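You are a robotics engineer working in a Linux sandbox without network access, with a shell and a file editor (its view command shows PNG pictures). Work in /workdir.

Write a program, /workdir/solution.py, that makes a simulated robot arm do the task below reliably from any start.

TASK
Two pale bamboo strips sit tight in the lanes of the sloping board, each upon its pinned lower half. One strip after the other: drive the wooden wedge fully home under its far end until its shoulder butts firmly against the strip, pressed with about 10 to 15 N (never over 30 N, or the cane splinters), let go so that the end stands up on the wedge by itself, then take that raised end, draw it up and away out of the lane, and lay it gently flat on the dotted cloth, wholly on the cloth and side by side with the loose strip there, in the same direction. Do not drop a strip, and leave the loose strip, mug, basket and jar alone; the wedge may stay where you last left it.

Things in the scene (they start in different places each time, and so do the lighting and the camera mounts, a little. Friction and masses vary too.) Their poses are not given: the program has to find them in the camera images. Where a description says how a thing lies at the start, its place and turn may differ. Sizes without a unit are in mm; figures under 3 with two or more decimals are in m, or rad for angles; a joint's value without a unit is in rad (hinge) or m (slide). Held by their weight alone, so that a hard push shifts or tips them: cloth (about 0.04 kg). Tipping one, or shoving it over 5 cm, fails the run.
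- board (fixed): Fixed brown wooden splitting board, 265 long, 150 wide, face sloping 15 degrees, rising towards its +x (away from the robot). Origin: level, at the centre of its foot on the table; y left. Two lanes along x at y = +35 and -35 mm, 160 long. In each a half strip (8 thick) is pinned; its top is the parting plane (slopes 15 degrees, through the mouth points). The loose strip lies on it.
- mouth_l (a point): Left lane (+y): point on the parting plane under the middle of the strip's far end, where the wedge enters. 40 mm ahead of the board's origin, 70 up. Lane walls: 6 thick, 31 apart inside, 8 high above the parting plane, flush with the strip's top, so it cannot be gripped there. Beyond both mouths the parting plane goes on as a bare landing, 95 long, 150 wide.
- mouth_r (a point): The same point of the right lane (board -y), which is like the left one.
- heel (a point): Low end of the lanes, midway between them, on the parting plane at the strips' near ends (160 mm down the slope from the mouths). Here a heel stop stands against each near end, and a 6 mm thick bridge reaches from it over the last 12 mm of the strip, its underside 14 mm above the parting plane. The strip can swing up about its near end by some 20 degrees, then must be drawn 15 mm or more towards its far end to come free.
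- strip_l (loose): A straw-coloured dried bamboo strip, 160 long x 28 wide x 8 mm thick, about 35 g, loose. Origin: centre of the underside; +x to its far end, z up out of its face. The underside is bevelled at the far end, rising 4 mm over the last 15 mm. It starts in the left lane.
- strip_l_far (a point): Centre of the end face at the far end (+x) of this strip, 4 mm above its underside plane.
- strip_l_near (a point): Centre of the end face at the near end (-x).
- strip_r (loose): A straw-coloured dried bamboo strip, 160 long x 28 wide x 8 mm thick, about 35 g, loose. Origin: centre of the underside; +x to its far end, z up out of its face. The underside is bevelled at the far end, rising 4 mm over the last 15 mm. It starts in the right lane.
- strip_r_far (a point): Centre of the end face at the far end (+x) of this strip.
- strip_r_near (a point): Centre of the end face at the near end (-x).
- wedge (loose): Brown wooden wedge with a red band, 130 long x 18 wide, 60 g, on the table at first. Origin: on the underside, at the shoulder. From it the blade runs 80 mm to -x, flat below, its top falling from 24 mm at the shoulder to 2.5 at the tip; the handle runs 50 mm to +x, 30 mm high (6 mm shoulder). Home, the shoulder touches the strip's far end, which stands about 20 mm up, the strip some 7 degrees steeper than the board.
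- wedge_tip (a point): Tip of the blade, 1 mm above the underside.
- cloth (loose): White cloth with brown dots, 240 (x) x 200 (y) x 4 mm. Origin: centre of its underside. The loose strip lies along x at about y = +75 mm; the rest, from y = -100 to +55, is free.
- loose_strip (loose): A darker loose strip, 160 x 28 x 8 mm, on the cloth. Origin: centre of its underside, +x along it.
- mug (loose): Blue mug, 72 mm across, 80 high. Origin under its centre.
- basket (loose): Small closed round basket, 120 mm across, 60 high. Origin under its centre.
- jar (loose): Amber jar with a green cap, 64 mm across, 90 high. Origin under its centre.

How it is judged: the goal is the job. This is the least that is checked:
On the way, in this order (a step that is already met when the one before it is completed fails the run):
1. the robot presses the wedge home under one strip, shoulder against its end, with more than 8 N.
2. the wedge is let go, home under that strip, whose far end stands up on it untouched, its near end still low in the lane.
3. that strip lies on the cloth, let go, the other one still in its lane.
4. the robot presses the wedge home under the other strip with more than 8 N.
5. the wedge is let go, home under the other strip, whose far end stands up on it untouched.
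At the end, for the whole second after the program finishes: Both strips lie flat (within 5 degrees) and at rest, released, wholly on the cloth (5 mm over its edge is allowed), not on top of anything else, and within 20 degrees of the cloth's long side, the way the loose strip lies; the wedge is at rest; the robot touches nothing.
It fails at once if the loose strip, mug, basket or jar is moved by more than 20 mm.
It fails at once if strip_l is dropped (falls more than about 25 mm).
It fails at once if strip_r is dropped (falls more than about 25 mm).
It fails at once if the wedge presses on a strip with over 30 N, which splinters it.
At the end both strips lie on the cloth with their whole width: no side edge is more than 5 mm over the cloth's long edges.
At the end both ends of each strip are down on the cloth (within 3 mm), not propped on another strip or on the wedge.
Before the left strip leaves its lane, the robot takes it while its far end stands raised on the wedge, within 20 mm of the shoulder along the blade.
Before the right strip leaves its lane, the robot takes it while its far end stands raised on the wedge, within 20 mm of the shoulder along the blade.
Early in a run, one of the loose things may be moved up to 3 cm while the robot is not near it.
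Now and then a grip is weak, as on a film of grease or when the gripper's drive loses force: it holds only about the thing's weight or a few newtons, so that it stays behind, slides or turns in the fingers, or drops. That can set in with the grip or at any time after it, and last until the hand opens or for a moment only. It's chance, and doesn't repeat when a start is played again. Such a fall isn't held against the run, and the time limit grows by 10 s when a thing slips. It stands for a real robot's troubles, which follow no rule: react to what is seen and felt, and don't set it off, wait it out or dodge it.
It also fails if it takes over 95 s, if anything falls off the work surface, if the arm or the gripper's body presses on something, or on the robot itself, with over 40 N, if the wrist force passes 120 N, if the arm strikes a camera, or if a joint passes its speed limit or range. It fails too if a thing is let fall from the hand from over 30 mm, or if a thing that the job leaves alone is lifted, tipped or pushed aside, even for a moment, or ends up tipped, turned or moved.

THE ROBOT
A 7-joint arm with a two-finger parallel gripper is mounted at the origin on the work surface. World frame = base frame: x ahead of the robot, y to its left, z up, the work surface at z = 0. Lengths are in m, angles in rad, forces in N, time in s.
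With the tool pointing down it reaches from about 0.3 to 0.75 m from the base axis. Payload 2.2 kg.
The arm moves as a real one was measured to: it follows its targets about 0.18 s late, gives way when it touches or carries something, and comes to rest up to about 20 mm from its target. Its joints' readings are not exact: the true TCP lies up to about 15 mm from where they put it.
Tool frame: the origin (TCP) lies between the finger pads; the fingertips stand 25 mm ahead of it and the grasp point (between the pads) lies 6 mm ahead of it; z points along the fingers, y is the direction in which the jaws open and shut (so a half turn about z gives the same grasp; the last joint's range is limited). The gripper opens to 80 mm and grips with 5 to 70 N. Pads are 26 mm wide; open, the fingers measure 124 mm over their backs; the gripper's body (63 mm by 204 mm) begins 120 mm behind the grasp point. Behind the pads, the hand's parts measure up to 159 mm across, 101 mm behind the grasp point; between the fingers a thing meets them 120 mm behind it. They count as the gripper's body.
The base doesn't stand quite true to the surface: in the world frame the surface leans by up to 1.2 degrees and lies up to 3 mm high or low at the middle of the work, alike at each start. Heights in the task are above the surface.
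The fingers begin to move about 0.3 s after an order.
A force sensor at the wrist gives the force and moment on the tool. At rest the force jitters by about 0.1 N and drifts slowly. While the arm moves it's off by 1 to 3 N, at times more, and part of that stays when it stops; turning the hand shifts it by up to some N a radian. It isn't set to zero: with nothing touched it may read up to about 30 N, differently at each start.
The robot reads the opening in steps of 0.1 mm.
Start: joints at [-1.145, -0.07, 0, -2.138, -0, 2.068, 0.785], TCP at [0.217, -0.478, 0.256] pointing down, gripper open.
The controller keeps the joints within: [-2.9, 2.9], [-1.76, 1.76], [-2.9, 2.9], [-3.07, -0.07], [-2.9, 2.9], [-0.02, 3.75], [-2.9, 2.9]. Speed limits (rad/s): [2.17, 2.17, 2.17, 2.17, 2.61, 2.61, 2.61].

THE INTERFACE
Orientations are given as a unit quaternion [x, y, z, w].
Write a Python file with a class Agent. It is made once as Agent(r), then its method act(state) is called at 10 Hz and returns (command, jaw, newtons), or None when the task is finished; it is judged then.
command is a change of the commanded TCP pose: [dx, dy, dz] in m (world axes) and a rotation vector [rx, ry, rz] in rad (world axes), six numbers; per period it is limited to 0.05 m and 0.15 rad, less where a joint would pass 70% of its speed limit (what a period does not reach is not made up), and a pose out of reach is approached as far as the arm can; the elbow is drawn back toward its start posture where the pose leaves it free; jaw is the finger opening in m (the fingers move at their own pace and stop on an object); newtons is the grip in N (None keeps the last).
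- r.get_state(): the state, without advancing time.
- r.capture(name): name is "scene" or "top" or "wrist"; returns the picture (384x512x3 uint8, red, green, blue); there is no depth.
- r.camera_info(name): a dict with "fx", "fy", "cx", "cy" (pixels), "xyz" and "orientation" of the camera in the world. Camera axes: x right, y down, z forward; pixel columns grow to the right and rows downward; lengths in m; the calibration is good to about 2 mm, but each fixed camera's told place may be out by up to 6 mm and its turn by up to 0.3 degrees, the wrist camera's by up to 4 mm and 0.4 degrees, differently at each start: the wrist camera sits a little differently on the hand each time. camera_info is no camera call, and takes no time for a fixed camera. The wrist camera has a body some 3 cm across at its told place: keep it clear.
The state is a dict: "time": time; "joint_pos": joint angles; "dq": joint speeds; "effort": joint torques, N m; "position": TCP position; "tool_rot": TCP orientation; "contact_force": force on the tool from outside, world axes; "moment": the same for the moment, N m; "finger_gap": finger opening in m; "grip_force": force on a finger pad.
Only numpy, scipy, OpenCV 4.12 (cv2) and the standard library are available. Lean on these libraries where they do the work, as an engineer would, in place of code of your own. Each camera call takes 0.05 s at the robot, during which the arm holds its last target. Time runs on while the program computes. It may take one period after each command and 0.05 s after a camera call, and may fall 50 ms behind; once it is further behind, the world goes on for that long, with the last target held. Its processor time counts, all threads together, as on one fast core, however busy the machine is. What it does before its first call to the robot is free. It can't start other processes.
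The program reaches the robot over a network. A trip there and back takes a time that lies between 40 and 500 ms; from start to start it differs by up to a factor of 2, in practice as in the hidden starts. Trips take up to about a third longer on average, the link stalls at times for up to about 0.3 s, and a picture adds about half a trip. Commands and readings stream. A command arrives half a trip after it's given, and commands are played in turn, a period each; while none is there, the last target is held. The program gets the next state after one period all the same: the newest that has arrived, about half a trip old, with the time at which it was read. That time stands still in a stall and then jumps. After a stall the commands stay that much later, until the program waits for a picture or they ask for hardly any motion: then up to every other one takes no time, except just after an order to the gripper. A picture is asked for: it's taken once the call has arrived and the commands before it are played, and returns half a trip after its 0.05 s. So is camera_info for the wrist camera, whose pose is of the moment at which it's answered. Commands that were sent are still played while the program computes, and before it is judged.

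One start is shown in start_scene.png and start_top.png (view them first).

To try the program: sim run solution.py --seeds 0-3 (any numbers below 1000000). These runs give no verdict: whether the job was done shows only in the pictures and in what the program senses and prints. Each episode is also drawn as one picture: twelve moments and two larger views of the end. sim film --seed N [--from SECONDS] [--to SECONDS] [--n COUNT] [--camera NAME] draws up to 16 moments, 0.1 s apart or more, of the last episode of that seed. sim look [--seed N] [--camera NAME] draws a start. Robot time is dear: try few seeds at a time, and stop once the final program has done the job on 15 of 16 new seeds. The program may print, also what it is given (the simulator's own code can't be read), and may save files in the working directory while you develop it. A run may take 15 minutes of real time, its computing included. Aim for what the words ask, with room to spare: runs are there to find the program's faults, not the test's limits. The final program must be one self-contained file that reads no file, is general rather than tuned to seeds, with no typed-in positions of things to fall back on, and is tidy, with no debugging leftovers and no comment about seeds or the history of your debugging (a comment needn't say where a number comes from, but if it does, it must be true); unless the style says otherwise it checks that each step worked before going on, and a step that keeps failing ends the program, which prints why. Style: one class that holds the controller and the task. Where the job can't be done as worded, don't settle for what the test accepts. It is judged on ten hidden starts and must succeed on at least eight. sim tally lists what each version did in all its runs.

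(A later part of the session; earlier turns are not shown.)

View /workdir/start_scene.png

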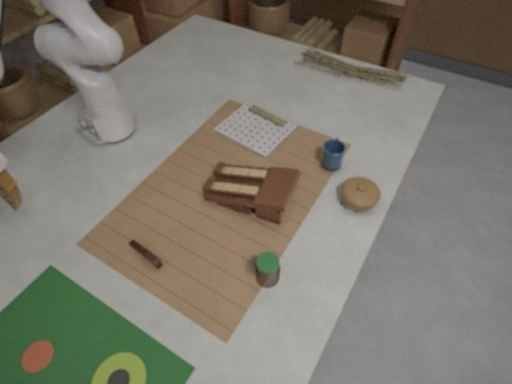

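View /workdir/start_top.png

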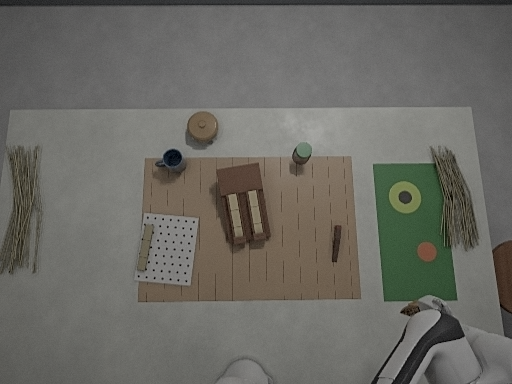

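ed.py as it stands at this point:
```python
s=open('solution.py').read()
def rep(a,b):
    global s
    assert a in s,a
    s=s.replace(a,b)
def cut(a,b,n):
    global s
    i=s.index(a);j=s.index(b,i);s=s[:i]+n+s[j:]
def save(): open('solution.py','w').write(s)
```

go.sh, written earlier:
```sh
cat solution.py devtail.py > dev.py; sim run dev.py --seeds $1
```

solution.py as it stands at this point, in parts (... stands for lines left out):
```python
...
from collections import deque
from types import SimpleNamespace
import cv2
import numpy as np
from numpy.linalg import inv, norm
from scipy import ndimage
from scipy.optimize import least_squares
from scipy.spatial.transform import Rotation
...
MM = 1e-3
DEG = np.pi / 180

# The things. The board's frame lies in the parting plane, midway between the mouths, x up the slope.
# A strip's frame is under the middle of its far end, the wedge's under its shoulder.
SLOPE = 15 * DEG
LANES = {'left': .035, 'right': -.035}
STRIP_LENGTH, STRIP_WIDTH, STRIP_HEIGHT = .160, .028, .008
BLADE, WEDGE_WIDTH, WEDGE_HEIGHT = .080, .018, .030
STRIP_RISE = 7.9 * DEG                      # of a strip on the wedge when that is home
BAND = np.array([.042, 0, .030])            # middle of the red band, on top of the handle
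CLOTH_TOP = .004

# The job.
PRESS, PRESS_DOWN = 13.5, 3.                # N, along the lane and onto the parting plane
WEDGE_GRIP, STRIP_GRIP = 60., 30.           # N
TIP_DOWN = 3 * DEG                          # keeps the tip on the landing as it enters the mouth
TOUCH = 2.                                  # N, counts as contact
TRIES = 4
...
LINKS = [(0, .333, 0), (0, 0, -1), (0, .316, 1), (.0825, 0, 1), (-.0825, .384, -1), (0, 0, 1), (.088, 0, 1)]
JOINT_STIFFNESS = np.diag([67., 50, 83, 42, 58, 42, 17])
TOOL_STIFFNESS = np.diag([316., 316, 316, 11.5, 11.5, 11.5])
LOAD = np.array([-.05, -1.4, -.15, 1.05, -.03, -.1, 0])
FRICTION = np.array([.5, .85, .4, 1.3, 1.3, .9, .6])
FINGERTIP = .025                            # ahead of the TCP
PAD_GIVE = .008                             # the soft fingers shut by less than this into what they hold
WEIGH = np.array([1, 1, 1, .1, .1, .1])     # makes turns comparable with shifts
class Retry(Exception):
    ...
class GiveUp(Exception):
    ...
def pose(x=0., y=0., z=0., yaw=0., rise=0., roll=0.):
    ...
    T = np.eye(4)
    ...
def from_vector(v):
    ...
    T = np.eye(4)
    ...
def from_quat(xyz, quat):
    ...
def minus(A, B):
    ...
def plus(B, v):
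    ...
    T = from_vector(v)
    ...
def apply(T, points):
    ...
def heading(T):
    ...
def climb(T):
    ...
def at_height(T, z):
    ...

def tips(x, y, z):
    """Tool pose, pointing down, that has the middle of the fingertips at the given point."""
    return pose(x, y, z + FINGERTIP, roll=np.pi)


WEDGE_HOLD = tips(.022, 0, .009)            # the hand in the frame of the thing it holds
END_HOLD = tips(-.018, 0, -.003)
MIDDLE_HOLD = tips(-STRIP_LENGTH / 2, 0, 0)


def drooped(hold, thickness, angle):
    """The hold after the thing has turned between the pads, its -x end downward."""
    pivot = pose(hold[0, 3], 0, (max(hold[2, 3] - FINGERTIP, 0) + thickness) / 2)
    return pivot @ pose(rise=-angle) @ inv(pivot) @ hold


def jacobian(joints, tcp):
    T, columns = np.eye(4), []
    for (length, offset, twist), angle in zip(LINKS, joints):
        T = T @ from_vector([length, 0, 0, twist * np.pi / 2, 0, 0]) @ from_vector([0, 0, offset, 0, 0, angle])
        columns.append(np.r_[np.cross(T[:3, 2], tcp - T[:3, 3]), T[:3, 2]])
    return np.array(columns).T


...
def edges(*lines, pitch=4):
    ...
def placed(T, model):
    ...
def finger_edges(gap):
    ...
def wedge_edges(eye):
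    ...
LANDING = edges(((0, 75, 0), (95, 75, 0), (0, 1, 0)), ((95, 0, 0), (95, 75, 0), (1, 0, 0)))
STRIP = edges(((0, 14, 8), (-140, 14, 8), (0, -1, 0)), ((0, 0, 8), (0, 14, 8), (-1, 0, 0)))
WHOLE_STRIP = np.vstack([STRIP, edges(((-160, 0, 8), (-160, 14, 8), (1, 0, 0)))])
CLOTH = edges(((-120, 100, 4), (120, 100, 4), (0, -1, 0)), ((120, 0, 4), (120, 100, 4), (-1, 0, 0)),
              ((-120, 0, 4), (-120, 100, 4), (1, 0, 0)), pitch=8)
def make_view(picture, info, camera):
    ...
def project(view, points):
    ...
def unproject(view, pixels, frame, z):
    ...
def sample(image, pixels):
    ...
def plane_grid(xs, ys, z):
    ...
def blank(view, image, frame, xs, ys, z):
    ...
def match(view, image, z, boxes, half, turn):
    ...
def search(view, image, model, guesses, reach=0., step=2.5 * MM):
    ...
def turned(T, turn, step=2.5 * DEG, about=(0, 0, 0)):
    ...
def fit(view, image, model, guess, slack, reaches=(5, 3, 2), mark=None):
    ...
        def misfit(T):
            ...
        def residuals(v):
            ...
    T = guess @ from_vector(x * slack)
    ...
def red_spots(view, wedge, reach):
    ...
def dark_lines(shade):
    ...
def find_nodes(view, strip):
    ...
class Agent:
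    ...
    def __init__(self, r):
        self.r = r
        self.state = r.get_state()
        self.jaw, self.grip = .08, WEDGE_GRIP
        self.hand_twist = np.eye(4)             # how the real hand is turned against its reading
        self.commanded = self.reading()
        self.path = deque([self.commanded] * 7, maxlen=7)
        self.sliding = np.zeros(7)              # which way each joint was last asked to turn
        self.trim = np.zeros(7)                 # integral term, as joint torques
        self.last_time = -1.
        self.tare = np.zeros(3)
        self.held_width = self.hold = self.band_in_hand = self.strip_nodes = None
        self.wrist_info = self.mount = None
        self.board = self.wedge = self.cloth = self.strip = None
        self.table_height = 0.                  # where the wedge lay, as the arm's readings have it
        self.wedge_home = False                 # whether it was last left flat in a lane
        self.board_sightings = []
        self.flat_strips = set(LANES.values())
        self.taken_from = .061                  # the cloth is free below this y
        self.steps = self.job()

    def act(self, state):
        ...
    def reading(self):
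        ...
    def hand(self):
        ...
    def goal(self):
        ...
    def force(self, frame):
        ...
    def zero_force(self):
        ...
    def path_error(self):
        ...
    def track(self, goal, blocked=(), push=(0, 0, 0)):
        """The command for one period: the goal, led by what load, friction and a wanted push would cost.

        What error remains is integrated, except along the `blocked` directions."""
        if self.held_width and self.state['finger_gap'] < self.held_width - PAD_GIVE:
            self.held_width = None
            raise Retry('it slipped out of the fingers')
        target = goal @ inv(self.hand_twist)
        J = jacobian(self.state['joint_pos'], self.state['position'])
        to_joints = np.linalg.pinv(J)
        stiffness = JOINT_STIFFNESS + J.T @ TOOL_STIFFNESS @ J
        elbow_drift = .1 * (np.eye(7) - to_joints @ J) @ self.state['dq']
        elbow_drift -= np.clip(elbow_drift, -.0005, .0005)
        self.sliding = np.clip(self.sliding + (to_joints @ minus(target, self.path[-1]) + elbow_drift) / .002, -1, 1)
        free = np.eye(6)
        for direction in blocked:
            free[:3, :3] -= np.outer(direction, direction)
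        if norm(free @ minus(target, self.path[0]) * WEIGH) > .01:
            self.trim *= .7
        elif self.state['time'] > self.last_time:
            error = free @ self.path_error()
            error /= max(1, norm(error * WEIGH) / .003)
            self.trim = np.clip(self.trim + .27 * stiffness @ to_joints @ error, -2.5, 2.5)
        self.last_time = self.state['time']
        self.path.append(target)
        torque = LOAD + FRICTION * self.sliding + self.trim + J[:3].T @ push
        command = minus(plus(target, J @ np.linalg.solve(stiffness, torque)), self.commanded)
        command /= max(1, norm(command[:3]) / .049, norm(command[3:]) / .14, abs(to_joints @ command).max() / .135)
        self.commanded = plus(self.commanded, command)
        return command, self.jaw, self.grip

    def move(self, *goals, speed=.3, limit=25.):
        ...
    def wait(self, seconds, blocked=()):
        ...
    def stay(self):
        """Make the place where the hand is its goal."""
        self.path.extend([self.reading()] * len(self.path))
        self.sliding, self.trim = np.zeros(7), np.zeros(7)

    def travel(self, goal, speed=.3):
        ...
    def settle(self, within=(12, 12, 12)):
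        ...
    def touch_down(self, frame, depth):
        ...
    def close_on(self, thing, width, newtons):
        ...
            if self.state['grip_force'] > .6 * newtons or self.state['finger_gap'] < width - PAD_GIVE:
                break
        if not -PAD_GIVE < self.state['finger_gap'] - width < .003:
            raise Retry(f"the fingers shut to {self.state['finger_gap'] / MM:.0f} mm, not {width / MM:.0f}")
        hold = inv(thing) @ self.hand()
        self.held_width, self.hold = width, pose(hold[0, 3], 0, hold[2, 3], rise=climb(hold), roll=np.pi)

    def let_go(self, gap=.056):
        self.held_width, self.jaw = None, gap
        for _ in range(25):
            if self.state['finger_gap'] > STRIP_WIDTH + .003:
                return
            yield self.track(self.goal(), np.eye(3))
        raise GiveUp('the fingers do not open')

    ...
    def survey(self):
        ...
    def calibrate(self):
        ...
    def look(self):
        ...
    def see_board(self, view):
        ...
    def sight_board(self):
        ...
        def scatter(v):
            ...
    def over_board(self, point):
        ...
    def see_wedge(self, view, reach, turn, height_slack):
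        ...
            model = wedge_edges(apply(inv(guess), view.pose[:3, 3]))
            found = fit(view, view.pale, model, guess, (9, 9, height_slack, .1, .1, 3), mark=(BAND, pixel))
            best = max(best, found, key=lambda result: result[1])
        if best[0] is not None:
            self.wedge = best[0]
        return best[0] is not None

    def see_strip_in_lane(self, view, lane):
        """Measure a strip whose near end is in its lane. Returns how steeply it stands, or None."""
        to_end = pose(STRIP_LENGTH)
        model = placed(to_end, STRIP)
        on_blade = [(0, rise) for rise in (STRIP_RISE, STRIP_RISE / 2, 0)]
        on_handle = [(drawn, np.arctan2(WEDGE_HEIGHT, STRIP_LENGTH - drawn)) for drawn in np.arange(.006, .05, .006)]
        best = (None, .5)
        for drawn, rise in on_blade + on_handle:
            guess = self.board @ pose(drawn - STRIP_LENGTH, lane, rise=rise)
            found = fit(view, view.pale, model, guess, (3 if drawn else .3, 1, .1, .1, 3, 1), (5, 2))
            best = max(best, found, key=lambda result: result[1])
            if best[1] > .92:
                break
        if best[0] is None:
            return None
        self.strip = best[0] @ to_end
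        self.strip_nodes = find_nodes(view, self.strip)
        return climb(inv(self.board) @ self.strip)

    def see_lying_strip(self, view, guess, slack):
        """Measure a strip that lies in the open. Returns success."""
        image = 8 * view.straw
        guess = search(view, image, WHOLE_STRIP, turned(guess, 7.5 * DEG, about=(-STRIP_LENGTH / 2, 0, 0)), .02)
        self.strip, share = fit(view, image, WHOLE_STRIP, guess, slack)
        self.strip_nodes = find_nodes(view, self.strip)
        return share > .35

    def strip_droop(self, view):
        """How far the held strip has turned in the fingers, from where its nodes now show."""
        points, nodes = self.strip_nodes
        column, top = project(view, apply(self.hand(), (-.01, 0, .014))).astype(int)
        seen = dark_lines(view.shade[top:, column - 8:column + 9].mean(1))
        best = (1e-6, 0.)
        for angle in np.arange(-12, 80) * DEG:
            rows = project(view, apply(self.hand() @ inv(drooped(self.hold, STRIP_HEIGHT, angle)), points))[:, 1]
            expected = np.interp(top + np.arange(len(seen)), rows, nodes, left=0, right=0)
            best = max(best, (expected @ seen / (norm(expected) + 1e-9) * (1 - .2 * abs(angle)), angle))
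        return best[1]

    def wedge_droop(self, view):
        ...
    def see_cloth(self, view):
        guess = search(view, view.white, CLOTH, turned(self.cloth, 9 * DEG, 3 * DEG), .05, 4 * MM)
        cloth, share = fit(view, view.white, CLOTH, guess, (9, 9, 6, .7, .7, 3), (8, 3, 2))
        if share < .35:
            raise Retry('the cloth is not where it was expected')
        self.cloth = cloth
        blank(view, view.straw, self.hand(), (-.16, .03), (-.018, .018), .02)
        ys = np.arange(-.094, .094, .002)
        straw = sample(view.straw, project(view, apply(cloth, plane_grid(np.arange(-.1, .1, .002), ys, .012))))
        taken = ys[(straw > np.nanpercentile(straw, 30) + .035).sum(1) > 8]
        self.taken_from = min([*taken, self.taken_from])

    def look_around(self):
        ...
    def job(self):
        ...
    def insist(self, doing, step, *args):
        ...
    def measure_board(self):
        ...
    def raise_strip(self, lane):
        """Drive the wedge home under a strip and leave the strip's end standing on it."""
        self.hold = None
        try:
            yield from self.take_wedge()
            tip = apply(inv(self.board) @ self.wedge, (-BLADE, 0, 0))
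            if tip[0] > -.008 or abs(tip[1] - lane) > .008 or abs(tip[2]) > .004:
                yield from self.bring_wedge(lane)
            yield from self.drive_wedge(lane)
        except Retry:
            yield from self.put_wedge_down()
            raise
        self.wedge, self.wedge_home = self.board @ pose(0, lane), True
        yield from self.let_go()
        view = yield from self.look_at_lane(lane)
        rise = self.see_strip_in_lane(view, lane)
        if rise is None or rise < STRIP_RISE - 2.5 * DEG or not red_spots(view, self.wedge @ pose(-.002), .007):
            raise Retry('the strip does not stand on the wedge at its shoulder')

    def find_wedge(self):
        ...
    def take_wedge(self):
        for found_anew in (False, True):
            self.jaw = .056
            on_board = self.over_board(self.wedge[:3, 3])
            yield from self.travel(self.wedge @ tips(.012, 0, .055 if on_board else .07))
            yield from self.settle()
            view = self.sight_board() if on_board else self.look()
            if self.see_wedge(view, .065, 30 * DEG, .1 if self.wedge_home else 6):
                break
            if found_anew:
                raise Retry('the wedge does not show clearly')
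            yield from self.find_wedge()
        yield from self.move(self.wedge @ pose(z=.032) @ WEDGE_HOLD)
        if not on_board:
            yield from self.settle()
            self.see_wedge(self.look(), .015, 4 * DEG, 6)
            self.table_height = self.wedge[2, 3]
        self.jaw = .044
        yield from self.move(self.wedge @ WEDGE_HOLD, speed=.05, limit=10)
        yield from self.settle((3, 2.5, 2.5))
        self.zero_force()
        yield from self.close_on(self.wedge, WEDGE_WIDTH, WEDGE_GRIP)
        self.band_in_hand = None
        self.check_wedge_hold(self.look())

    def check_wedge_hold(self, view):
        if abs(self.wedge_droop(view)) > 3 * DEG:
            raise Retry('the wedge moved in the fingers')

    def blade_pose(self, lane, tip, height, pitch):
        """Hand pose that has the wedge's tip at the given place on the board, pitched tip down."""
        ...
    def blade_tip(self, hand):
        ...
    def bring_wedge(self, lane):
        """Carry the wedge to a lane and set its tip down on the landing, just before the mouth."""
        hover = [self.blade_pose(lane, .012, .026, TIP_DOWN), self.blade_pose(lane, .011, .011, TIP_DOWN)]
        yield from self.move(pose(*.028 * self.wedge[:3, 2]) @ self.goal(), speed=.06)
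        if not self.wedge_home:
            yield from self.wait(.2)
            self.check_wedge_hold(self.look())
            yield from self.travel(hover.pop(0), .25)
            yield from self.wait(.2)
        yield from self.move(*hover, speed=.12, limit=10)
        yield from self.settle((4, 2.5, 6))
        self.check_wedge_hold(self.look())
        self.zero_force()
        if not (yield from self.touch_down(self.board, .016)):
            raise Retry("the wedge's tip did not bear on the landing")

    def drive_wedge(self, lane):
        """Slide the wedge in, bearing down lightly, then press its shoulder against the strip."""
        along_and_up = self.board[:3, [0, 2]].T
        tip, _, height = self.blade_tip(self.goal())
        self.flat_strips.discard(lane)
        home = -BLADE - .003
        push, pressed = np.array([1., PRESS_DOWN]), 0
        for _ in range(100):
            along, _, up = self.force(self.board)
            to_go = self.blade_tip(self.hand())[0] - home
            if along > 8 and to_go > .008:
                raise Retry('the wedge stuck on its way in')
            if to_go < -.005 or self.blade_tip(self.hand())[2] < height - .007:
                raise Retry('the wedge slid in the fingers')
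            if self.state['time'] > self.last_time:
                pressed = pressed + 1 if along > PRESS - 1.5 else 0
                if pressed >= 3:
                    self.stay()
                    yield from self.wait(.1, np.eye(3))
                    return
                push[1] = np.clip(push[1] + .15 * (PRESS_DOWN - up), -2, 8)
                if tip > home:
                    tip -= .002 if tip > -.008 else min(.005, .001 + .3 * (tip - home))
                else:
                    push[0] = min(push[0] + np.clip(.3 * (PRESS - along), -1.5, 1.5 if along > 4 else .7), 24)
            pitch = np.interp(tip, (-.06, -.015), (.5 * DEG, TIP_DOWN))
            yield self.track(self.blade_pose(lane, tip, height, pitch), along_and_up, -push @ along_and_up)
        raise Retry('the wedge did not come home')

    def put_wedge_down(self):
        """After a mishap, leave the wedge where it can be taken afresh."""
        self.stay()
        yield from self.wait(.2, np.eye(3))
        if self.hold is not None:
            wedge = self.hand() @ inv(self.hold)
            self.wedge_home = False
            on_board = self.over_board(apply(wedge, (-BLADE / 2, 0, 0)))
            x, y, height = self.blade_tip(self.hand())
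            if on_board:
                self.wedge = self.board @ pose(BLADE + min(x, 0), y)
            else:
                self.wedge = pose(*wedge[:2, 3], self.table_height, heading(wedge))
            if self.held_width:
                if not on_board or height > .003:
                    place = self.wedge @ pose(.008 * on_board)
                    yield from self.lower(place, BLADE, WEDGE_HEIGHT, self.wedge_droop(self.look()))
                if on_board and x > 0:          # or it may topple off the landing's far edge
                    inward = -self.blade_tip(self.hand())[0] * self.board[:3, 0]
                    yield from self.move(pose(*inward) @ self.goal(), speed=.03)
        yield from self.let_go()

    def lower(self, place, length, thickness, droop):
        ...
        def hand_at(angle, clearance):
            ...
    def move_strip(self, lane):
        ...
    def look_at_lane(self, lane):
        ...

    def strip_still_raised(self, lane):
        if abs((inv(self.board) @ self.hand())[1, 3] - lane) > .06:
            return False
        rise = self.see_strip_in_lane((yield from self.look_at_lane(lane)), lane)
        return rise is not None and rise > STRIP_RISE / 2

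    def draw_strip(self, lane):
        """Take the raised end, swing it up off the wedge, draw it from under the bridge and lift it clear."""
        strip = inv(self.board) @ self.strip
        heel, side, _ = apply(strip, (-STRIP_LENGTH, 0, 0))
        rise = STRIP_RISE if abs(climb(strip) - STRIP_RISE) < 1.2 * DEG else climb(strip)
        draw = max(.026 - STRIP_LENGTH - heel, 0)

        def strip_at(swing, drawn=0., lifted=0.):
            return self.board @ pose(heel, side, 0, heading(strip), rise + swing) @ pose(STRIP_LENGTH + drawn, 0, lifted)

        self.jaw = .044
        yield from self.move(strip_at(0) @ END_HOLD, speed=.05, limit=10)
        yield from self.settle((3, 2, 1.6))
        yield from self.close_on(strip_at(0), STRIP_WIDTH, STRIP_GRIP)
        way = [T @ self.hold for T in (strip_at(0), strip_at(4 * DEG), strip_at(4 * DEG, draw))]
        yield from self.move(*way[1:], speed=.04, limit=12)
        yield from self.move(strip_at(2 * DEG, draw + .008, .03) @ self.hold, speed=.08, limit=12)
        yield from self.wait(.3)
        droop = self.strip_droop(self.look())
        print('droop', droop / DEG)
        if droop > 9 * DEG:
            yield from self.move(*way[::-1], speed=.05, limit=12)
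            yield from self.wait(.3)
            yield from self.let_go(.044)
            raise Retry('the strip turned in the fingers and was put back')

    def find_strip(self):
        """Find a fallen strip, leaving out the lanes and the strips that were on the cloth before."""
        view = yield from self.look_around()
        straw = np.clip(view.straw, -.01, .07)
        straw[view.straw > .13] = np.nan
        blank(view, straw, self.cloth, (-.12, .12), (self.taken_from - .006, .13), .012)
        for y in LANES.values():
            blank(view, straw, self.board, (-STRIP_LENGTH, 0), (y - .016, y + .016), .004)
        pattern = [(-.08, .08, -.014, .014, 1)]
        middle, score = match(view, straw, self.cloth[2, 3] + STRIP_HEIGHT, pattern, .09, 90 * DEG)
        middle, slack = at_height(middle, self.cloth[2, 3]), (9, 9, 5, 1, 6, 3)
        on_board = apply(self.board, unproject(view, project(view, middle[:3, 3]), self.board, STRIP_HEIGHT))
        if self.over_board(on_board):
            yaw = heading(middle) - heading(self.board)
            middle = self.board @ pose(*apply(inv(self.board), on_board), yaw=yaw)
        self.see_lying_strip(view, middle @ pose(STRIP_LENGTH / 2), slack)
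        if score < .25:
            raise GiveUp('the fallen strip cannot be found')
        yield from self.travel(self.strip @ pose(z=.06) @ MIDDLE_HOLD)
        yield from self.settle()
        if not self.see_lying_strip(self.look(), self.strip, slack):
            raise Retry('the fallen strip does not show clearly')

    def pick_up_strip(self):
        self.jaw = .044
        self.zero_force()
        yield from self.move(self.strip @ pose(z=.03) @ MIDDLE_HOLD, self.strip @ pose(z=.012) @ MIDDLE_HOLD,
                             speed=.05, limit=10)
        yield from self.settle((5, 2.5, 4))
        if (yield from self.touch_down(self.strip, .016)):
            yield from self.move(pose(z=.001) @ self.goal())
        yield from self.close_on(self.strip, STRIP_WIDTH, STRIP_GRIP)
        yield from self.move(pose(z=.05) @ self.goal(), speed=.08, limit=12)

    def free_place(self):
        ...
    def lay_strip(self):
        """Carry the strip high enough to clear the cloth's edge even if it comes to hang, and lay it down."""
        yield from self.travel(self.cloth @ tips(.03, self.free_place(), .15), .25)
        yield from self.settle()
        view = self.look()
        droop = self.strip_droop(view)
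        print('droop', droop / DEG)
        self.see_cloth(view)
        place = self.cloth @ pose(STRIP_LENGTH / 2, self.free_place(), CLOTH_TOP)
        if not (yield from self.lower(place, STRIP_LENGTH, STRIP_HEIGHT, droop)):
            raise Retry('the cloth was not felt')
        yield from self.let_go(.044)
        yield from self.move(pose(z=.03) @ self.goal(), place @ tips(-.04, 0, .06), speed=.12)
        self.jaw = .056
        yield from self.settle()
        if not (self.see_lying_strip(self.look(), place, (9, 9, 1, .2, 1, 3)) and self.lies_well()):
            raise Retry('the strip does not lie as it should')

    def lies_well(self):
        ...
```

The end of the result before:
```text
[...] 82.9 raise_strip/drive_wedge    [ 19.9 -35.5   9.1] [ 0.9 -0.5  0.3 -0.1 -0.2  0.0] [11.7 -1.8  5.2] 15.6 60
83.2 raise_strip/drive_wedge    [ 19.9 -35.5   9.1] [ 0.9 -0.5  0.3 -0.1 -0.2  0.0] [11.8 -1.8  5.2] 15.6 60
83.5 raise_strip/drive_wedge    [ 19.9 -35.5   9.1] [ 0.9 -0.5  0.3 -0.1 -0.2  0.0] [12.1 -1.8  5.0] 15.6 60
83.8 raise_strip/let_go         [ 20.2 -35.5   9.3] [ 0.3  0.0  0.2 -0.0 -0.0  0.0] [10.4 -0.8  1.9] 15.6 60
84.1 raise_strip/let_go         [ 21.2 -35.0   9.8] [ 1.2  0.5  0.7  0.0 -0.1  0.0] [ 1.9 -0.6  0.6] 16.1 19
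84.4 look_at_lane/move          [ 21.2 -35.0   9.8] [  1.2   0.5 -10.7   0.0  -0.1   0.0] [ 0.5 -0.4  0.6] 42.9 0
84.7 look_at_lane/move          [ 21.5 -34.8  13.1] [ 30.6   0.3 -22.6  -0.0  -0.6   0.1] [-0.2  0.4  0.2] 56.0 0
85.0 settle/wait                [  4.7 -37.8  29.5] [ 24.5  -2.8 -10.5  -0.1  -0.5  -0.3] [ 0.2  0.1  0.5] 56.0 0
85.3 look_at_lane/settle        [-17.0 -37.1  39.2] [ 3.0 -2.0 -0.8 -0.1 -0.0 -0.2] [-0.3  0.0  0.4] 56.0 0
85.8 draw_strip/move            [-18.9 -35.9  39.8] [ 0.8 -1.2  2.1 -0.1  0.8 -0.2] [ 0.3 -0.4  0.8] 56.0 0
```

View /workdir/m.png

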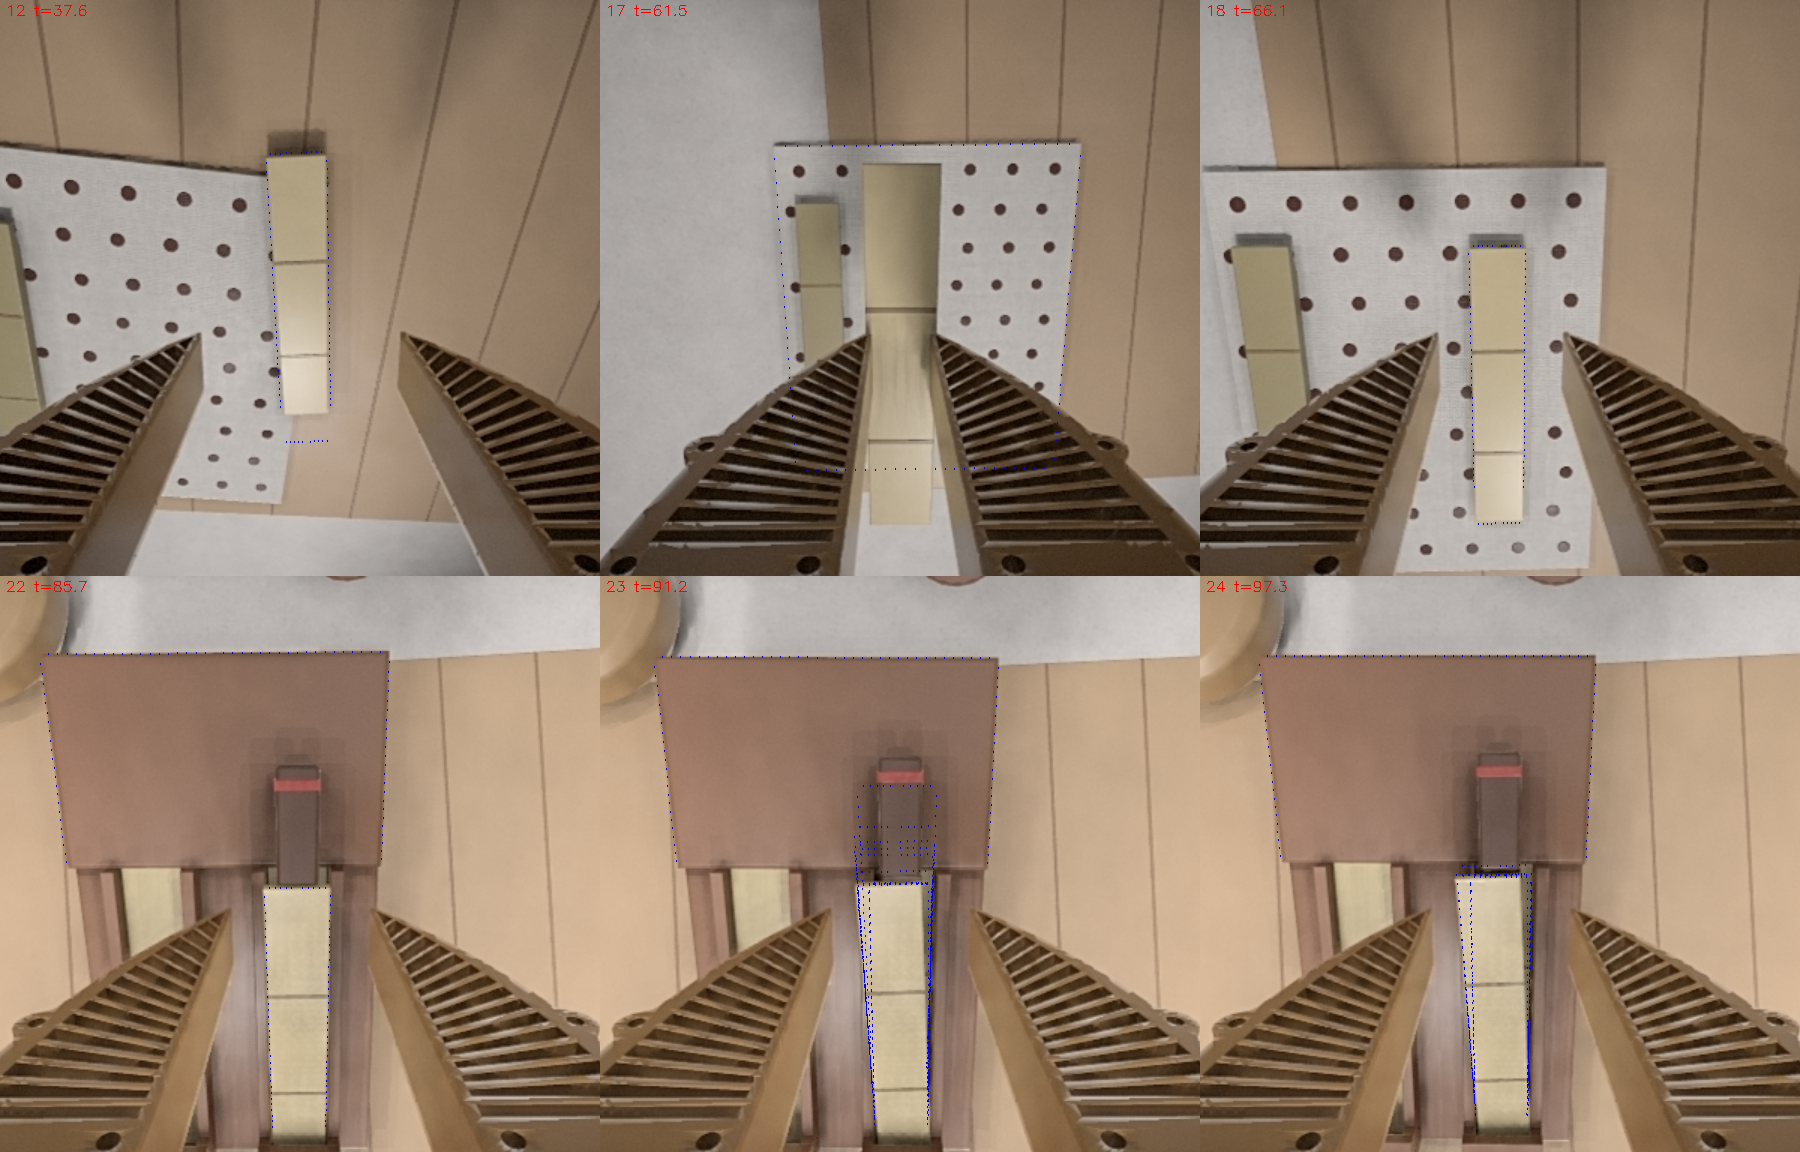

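```bash
cd /workdir; cat > b9.py <<'E'
import pickle,glob,sys
from solution import *
np.set_printoptions(precision=1,suppress=True,linewidth=250,sign=' ')
for f in sys.argv[1:]:
    L=pickle.load(open(f'd/r_{f}.pkl','rb'))['log'];o=[]
    for l in L:
        if l['n'][-1:]==['drive_wedge']: o.append(np.r_[apply(inv(l['board'])@l['hand']@inv(WEDGE_HOLD),(-.08,0,0))*1e3,(l['st']['contact_force']-l['tare'])@l['board'][:3,:3]])
        elif o:
            o=np.array(o);print(f,len(o),o[:33:2,1]-35*np.sign(o[0,1]),'end',o[-1],'F %.1f'%o[:,3].max());o=[]
E
python3 b9.py 366466 335204 942028 157212 188048 742250 388914; python3 - <<'E'
import pickle,sys;sys.path.insert(0,'/workdir')
from solution import *
np.set_printoptions(precision=2,suppress=True,linewidth=250,sign=' ')
L=pickle.load(open('/workdir/d/r_188048.pkl','rb'))['log']
for l in L:
    if 73<l['st']['time']<76.6: B=inv(l['board']);print('%.1f'%l['st']['time'],np.array([(B@l['hand'])[1,3],(B@l['cmd'])[1,3]])*1e3,l['st']['dq'][::2]*10,l['lead'][::2])
E
```

```text
366466 77 [-0.4 -0.4 -0.4 -0.3 -0.2 -0.6 -0.8 -0.1  0.7  1.1  1.6  2.1  2.3  2.3  2.1  1.8  1.5] end [-83.3  33.8  -4.7  12.5  -1.9   5.2] F 12.5
366466 54 [ 0.3  0.2  0.2  0.3  0.4  0.3 -0.9 -1.7 -2.2 -2.  -1.5 -0.9 -0.6 -1.  -1.2 -0.6  0.2] end [-82.5 -34.3  -4.3  12.8   1.5   4.7] F 12.8
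335204 57 [ 0.1  0.1 -0.  -0.2 -0.2 -2.2 -2.5 -2.1 -1.1 -0.   0.7  0.6 -0.1 -0.1 -0.7 -0.   0.7] end [-82.3  33.7  -0.7  13.    0.8   5.2] F 13.0
335204 53 [ 0.7  0.7  0.5  0.4 -0.4 -2.8 -4.5 -3.8 -1.1  1.5  2.7  2.8  0.5 -2.8 -3.3 -2.2 -1.5] end [-83.8 -35.9  -3.9  13.4  -0.2   1.8] F 13.4
942028 77 [-1.  -0.8 -0.6 -0.4 -0.2  1.1  3.3  4.1  3.7  2.2  0.9  0.1 -0.4 -0.3 -0.2 -0.4 -0.4] end [-81.8  35.4  -3.9  12.6   0.7   5.2] F 12.6
942028 73 [ 0.2  0.2  0.1 -0.  -0.  -0.1 -1.  -1.5 -1.6 -1.2 -0.7 -0.3  0.1  0.3  0.5  0.7  0.8] end [-80.6 -34.8  -3.   12.1   2.3   5.4] F 12.1
157212 81 [-0.1 -0.1  0.   0.2  0.3  1.   1.9  2.6  2.5  1.2 -0.2 -1.3 -1.6 -1.3 -1.7 -1.8 -1.6] end [-85.   36.3  -6.   12.7   1.7   5.5] F 12.7
157212 83 [ 0.1  0.1  0.3  0.3  0.4  0.3  0.4  0.5  0.7  1.   1.1  1.3  1.4  1.6  1.8  1.8  1.8] end [-81.4 -36.3  -4.6  12.5  -1.9   6.3] F 12.5
188048 88 [-0.9 -0.9 -0.9 -0.8 -0.8 -0.7 -0.7 -0.6 -0.6 -0.5 -0.4 -0.4 -0.3 -0.3 -0.6 -0.6 -0.5] end [-85.5  35.   -5.6  12.2  -1.1   3.9] F 12.2
188048 92 [ 1.2  1.1  1.   0.9  1.  -0.5 -3.  -3.8 -2.6 -0.9 -0.   0.3  0.8  1.   0.4  0.4  0.4] end [-82.  -35.6  -1.1  12.1  -1.8   5. ] F 12.1
742250 56 [-0.4 -0.4 -0.2 -0.1  0.5  1.1  1.2  0.8  0.4 -0.2 -0.6 -0.4  0.2  1.1  0.7  0.  -0.2] end [-85.4  34.5  -4.7  12.2  -0.9   4.9] F 12.2
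388914 56 [ 0.6  0.6  0.5  0.5  0.1 -1.6 -2.4 -2.3 -1.4 -0.4  0.2  0.4  0.3  0.4  0.5  0.5  0.4] end [-83.8  33.9  -3.1  12.3  -1.5   5.3] F 12.3
388914 56 [ 0.9  0.8  0.4  0.3 -0.1 -2.7 -3.8 -2.7 -0.8  1.1  2.1  1.9 -0.6 -3.3 -3.5 -2.6 -2.1] end [-83.2 -34.8  -1.8  12.6   0.6   4.7] F 12.6
73.0 [-39.11 -36.81] [-0.51  0.3   0.02 -0.32] [-0. -0.  0.  0.]
73.1 [-39.37 -36.82] [-0.01  0.19 -0.    0.  ] [-0. -0.  0.  0.]
73.2 [-38.03 -36.86] [ 0.01  0.23 -0.04 -0.01] [-0. -0.  0.  0.]
73.3 [-36.96 -36.85] [ 0.    0.1  -0.01 -0.01] [-0. -0.  0.  0.]
73.6 [-36.56 -36.39] [-0.    0.05  0.   -0.04] [ 0.04  0.25  0.15 -0.03]
73.7 [-36.39 -35.98] [ 0.    0.04  0.01 -0.01] [ 0.07  0.49  0.29 -0.05]
73.8 [-36.28 -35.6 ] [-0.01  0.02  0.02  0.  ] [ 0.09  0.72  0.43 -0.08]
73.9 [-35.9  -35.33] [ 0.03  0.09  0.03  0.02] [ 0.08  0.92  0.57 -0.11]
74.0 [-35.18 -35.24] [ 0.01  0.11 -0.   -0.  ] [ 0.01  1.06  0.7  -0.13]
74.0 [-34.86 -35.25] [-0.03  0.12 -0.01  0.  ] [-0.08  1.18  0.83 -0.15]
74.2 [-33.75 -35.64] [-0.16  0.25  0.02 -0.01] [-0.24  1.19  0.93 -0.17]
74.3 [-33.48 -36.14] [-0.25  0.28  0.02 -0.02] [-0.42  1.17  1.01 -0.18]
74.4 [-33.6  -35.85] [-0.27  0.23  0.   -0.02] [-0.58  1.12  1.06 -0.2 ]
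74.5 [-33.81 -36.32] [-0.1   0.06 -0.01  0.01] [-0.71  1.08  1.09 -0.21]
74.6 [-33.83 -36.6 ] [ 0.   -0.01  0.02 -0.01] [-0.84  1.03  1.12 -0.23]
74.7 [-33.89 -36.96] [-0.21  0.18  0.02 -0.04] [-0.95  0.99  1.15 -0.24]
74.8 [-33.93 -37.35] [-0.42  0.42 -0.01 -0.18] [-1.04  0.91  1.15 -0.24]
74.9 [-34.   -37.67] [-0.35  0.35 -0.   -0.1 ] [-1.1   0.79  1.11 -0.23]
75.0 [-34.04 -37.97] [-0.17  0.16  0.02 -0.04] [-1.13  0.65  1.05 -0.2 ]
75.1 [-33.99 -38.17] [-0.03  0.04 -0.03 -0.03] [-1.17  0.5   0.98 -0.18]
75.2 [-33.91 -38.38] [-0.    0.04 -0.   -0.02] [-1.21  0.34  0.91 -0.15]
75.3 [-34.17 -38.53] [-0.12  0.02 -0.03 -0.22] [-1.23  0.19  0.84 -0.12]
75.4 [-35.26 -38.26] [-0.19 -0.01  0.02 -0.14] [-1.17  0.13  0.78 -0.08]
75.5 [-36.91 -37.72] [-0.23  0.01  0.   -0.07] [-0.96  0.19  0.73 -0.04]
75.6 [-38.02 -37.11] [-0.26  0.12 -0.02 -0.03] [-0.68  0.33  0.69 -0.01]
75.7 [-38.77 -36.6 ] [-0.37  0.23 -0.01 -0.01] [-0.39  0.49  0.64  0.01]
75.8 [-39.24 -35.84] [-0.17  0.03  0.    0.01] [-0.1   0.66  0.59  0.02]
75.9 [-38.97 -35.12] [-0.01  0.05 -0.01 -0.04] [ 0.19  0.84  0.55  0.02]
76.0 [-38.09 -34.44] [ 0.02  0.06 -0.   -0.14] [ 0.47  1.01  0.51  0.03]
76.1 [-37.06 -33.97] [ 0.02  0.03  0.01 -0.1 ] [ 0.7   1.11  0.46  0.04]
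76.2 [-36.17 -33.74] [-0.    0.03 -0.1   0.  ] [ 0.85  1.13  0.4   0.06]
76.3 [-35.5  -33.59] [-0.    0.06 -0.16  0.01] [ 0.95  1.11  0.36  0.08]
76.4 [-35.01 -33.22] [-0.01  0.04 -0.17 -0.02] [ 0.99  1.06  0.32  0.1 ]
76.5 [-34.64 -32.96] [ 0.    0.01 -0.18  0.01] [ 0.99  0.99  0.31  0.12]
```

```bash
cd /workdir; python3 - <<'E'
from ed import *
cut("            error = free @ self.path_error()\n","        self.last_time = self.state['time']\n",'''            error = free @ self.path_error()
            error -= np.clip(error, -CLOSE_ENOUGH, CLOSE_ENOUGH)
            error /= max(1, norm(error * WEIGH) / .003)
            self.trim = .97 * self.trim + (.1 if len(blocked) else .27) * free @ np.linalg.solve(give @ J.T, error)
''')
rep("        stiffness = JOINT_STIFFNESS + J.T @ TOOL_STIFFNESS @ J\n","        give = J @ inv(JOINT_STIFFNESS + J.T @ TOOL_STIFFNESS @ J)\n")
rep("self.sliding + self.trim + J[:3].T @ push","self.sliding + J.T @ self.trim + J[:3].T @ push")
rep("J @ np.linalg.solve(stiffness, torque)","give @ torque")
rep("self.trim = np.zeros(7)                 # integral term, as joint torques","self.trim = np.zeros(6)                 # integral term, as a force and moment at the tool")
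rep("np.zeros(7), np.zeros(7)","np.zeros(7), np.zeros(6)")
rep("WEIGH = ","CLOSE_ENOUGH = np.repeat([.5 * MM, .15 * DEG], 3)\nWEIGH = ")
rep("13.5, 3. ","14.5, 3. ")
rep("1.5 if along > 4 else .7), 24)","1.5 if along > 4 else 1), 32)")
rep("np.array([1., PRESS_DOWN])","np.array([2., PRESS_DOWN])")
rep("(PRESS_DOWN - up), -2, 8)","(PRESS_DOWN - up), -5, 8)")
rep("tips(-.018, 0, -.003)","tips(-.019, 0, -.0045)")
rep("MIDDLE_HOLD = tips(-STRIP_LENGTH / 2, 0, 0)","MIDDLE_HOLD = tips(-STRIP_LENGTH / 2, 0, 0)")
cut("    def see_strip_in_lane(","    def strip_droop(",'''    def see_raised_strip(self, view, lane):
        """Measure a strip that rests on the wedge with its near end in its lane.

        Returns how far its far end is short of the wedge's shoulder, or None if there is no such strip."""
        mouth, to_end = self.board @ pose(y=lane), pose(STRIP_LENGTH)
        spots = red_spots(view, mouth, .04)
        shoulder = (unproject(view, spots[0], mouth, BAND[2]) - BAND)[0] if spots else 0.
        guesses = [mouth @ pose(drawn - STRIP_LENGTH, yaw=yaw, rise=rise_on_wedge(shoulder - drawn))
                   for drawn in np.arange(0, .05, .002) for yaw in np.arange(-4, 4.1, .5) * DEG]
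        model = placed(to_end, STRIP)
        guess = search(view, view.pale, model, guesses, step=1.5 * MM)
        heel, share = fit(view, view.pale, model, guess, (2, 1, .01, .01, .01, 1), (4, 2))
        over_blade = apply(heel, plane_grid(np.arange(.1, .15, .005), (-.005, .005), STRIP_HEIGHT))
        on_landing = apply(self.board, plane_grid(np.arange(.03, .08, .005), (-lane, 0), 0))
        strip_colour, board_colour = (np.median(np.nan_to_num(sample(view.straw, project(view, points))))
                                      for points in (over_blade, on_landing))
        if share < .35 or strip_colour < board_colour + .06:
            return None
        self.strip = heel @ to_end
        self.strip_nodes = find_nodes(view, self.strip)
        return shoulder - (inv(mouth) @ self.strip)[0, 3]

    def see_lying_strip(self, view, guess):
        """Measure a strip that lies in the open, on the same surface as the guess. Returns success."""
        image = 8 * view.straw
        guess = search(view, image, WHOLE_STRIP, turned(guess, 7.5 * DEG, about=(-STRIP_LENGTH / 2, 0, 0)), .02)
        self.strip, share = fit(view, image, WHOLE_STRIP, guess, (9, 9, .2, .05, .05, 3))
        self.strip_nodes = find_nodes(view, self.strip)
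        return share > .3

''')
rep("def jacobian(",'''def rise_on_wedge(shoulder):
    """How steeply a strip stands when the wedge's shoulder is this far beyond a strip's length from its near end."""
    return np.interp(shoulder / MM, (-50, -15, -6, -4, 0, 65), (15.3, 11.7, 10, 8, 7.8, 1)) * DEG


def jacobian(''')
cut("STRIP_RISE = ","BAND = ","")
cut("        rise = self.see_strip_in_lane(view, lane)\n","            raise Retry('the strip does not stand",'''        short = self.see_raised_strip(view, lane)
        if short is None or abs(short) > .008 or not red_spots(view, self.wedge, .012):
''')
cut("        rise = self.see_strip_in_lane((yield","    def draw_strip(",'''        short = self.see_raised_strip((yield from self.look_at_lane(lane)), lane)
        if short is not None and short > .015:
            self.wedge_home = False
            yield from self.insist('raising the strip again', self.raise_strip, lane)
        return short is not None

''')
rep("        rise = STRIP_RISE if abs(climb(strip) - STRIP_RISE) < 1.2 * DEG else climb(strip)\n","")
rep("""            return self.board @ pose(heel, side, 0, heading(strip), rise + swing) @ pose(STRIP_LENGTH + drawn, 0, lifted)""","""            return (self.board @ pose(heel, side, 0, heading(strip), climb(strip) + swing) @
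                    pose(STRIP_LENGTH + drawn, 0, lifted))""")
rep("self.settle((3, 2, 1.6))","self.settle((3, 2, 2))")
rep("if droop > 9 * DEG:","if droop > 9 * DEG or self.grip_is_weak():")
rep("the strip turned in the fingers and was put back","the strip was not held firmly and was put back")
rep("    def let_go(",'''    def grip_is_weak(self):
        return self.state['grip_force'] < .3 * self.grip

    def let_go(''')
rep("""        if abs(self.wedge_droop(view)) > 3 * DEG:
            raise Retry('the wedge moved in the fingers')""","""        if abs(self.wedge_droop(self.look())) > 3 * DEG or self.grip_is_weak():
            raise Retry('the wedge is not held firmly')""")
rep("check_wedge_hold(self, view)","check_wedge_hold(self)");rep("check_wedge_hold(self.look())","check_wedge_hold()")
rep("blank(view, view.straw, self.hand(), (-.16, .03), (-.018, .018), .02)","blank(view, view.straw, self.hand() @ inv(self.hold), (-.17, .01), (-.022, .022), STRIP_HEIGHT)")
rep("middle, slack = at_height(middle, self.cloth[2, 3]), (9, 9, 5, 1, 6, 3)","middle = at_height(middle, self.cloth[2, 3])")
rep(" @ pose(STRIP_LENGTH / 2), slack)"," @ pose(STRIP_LENGTH / 2))");rep("self.strip, slack)","self.strip)");rep("place, (9, 9, 1, .2, 1, 3))","place)")
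rep("self.touch_down(self.strip, .016)","self.touch_down(self.strip, .024)")
rep("""                if not on_board or height > .003:
""","""                if (height if on_board else wedge[2, 3] - self.table_height) > .003:
""")
save()
E
sh go.sh 10-17
```

```text
seed 10: ran (64.14 s, 0.44 s of it while the program computed)
  peaks (forces smoothed over 0.04 s; joint_speed as a share of its limit): {'wrist_N': 14.65, 'joint_speed': 0.42}
  printed:
    wd 0.0 wd -0.0 wd -0.1 droop -5.0
    droop -5.0
    laid [-78.5  81.5 -78.7  81.3] [ 9.2 10.4 37.2 38.4] [4.1 4.1 4.1 4.1]
    wd 0.0 wd 0.1 droop -1.0
    droop -1.0
    laid [-79.1  80.9 -79.2  80.8] [-46.7 -46.4 -18.7 -18.4] [4.1 4.1 4.1 4.1]
    Both strips lie on the cloth.
    d/r_398613.pkl twist [ 0.1 -0.4  2.4]
seed 11: ran (73.58 s, 0.42 s of it while the program computed)
  peaks (forces smoothed over 0.04 s; joint_speed as a share of its limit): {'wrist_N': 25.31, 'joint_speed': 0.37}
  printed:
    13 s, raising the left strip: the fingers shut to 6 mm, not 18
    wd 0.0 wd 0.2 wd 0.3 droop 0.0
    droop 0.0
    laid [-76.4  83.6 -76.4  83.6] [10.9 10.9 38.9 38.9] [4.1 4.1 4.1 4.1]
    wd 0.0 wd 0.1 droop 0.0
    droop 0.0
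    laid [-75.4  84.6 -75.7  84.3] [-45.  -43.3 -17.  -15.3] [4.1 4.1 4.1 4.1]
    Both strips lie on the cloth.
    d/r_122335.pkl twist [ 0.3 -0.3  2.4]
seed 12: ran (33.31 s, 0.2 s of it while the program computed)
  peaks (forces smoothed over 0.04 s; joint_speed as a share of its limit): {'wrist_N': 5.91, 'joint_speed': 0.37}
  printed:
    wd 0.0 wd -0.0 wd 0.0 17 s, raising the left strip: the wedge's tip did not bear on the landing
    wd 0.0 wd -0.3 wd -0.0 29 s, raising the left strip: the wedge slid in the fingers
    Stopped: the wedge cannot be found
    d/r_221081.pkl twist [ 0.  -0.4  2.7]
seed 13: ran (72.98 s, 0.47 s of it while the program computed)
  peaks (forces smoothed over 0.04 s; joint_speed as a share of its limit): {'wrist_N': 14.62, 'joint_speed': 0.38}
  printed:
    wd 0.0 wd 0.1 wd 0.2 droop -6.0
    droop -5.0
    laid [-79.9  80.1 -80.   80. ] [ 6.9  7.5 34.9 35.5] [4. 4. 4. 4.]
    wd 0.0 wd 0.1 46 s, raising the right strip: the wedge's tip did not bear on the landing
    wd 0.0 wd -0.0 wd 0.0 droop -6.0
    droop -6.0
    laid [-83.3  76.7 -83.2  76.8] [-46.9 -47.4 -19.  -19.4] [4. 4. 4. 4.]
    Both strips lie on the cloth.
    d/r_406143.pkl twist [ 0.1 -0.6  3. ]
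seed 14: ran (69.92 s, 0.41 s of it while the program computed)
  peaks (forces smoothed over 0.04 s; joint_speed as a share of its limit): {'wrist_N': 14.85, 'joint_speed': 0.63}
  printed:
    wd 0.0 wd 0.0 wd -0.2 droop -1.0
    droop 0.0
    laid [-77.6  82.4 -77.7  82.3] [ 3.9  4.6 31.9 32.6] [4.1 4.1 4.1 4.1]
    wd 0.0 wd -0.2 droop -1.0
    droop -1.0
    laid [-79.8  80.2 -79.8  80.2] [-52.1 -52.1 -24.1 -24.1] [4. 4. 4. 4.]
    Both strips lie on the cloth.
    d/r_307633.pkl twist [ 0.2 -0.3  2.2]
seed 15: ran (62.04 s, 0.46 s of it while the program computed)
  peaks (forces smoothed over 0.04 s; joint_speed as a share of its limit): {'wrist_N': 14.79, 'joint_speed': 0.45}
  printed:
    wd 0.0 wd -0.0 wd -0.2 droop -5.0
    droop -4.0
    laid [-81.1  78.9 -80.9  79.1] [ 9.8  8.5 37.8 36.5] [4.1 4.1 4.1 4.1]
    wd 0.0 wd 0.1 droop -3.0
    droop -3.0
    laid [-81.   79.  -80.6  79.4] [-44.  -46.3 -16.  -18.3] [4.1 4.1 4.1 4.1]
    Both strips lie on the cloth.
    d/r_195642.pkl twist [ 0.  -0.2  2.6]
seed 16: ran (62.03 s, 0.48 s of it while the program computed)
  peaks (forces smoothed over 0.04 s; joint_speed as a share of its limit): {'wrist_N': 15.14, 'joint_speed': 0.43}
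  printed:
    wd 0.0 wd -0.0 wd 0.5 droop -2.0
    droop -1.0
    laid [-79.5  80.4 -79.1  80.9] [10.8  8.2 38.8 36.2] [4.1 4.1 4.1 4.1]
    wd 0.0 wd 0.0 droop 8.0
    droop 8.0
    laid [-78.7  81.3 -78.4  81.6] [-41.6 -43.2 -13.6 -15.2] [4.1 4.1 4.1 4.1]
    Both strips lie on the cloth.
    d/r_930440.pkl twist [ 0.1 -0.3  2.4]
seed 17: ran (63.52 s, 0.41 s of it while the program computed)
  peaks (forces smoothed over 0.04 s; joint_speed as a share of its limit): {'wrist_N': 14.77, 'joint_speed': 0.38}
  printed:
    wd 0.0 wd 0.1 wd 0.2 droop 8.0
    droop 8.0
    laid [-76.3  83.7 -76.6  83.3] [11.  13.1 39.  41.1] [4.1 4.1 4.1 4.1]
    wd 0.0 wd 0.1 droop 0.0
    droop 0.0
    laid [-77.2  82.8 -77.6  82.4] [-44.7 -42.1 -16.7 -14.1] [4.1 4.1 4.1 4.1]
    Both strips lie on the cloth.
    d/r_424119.pkl twist [ 0.2 -0.5  2.4]
seed 10 drawn, picture: /workdir/pics/film_26_10.png
seed 11 drawn, picture: /workdir/pics/film_26_11.png
seed 12 drawn, picture: /workdir/pics/film_26_12.png
seed 13 drawn, picture: /workdir/pics/film_26_13.png
seed 14 drawn, picture: /workdir/pics/film_26_14.png
seed 15 drawn, picture: /workdir/pics/film_26_15.png
seed 16 drawn, picture: /workdir/pics/film_26_16.png
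seed 17 drawn, picture: /workdir/pics/film_26_17.png
8 run
```

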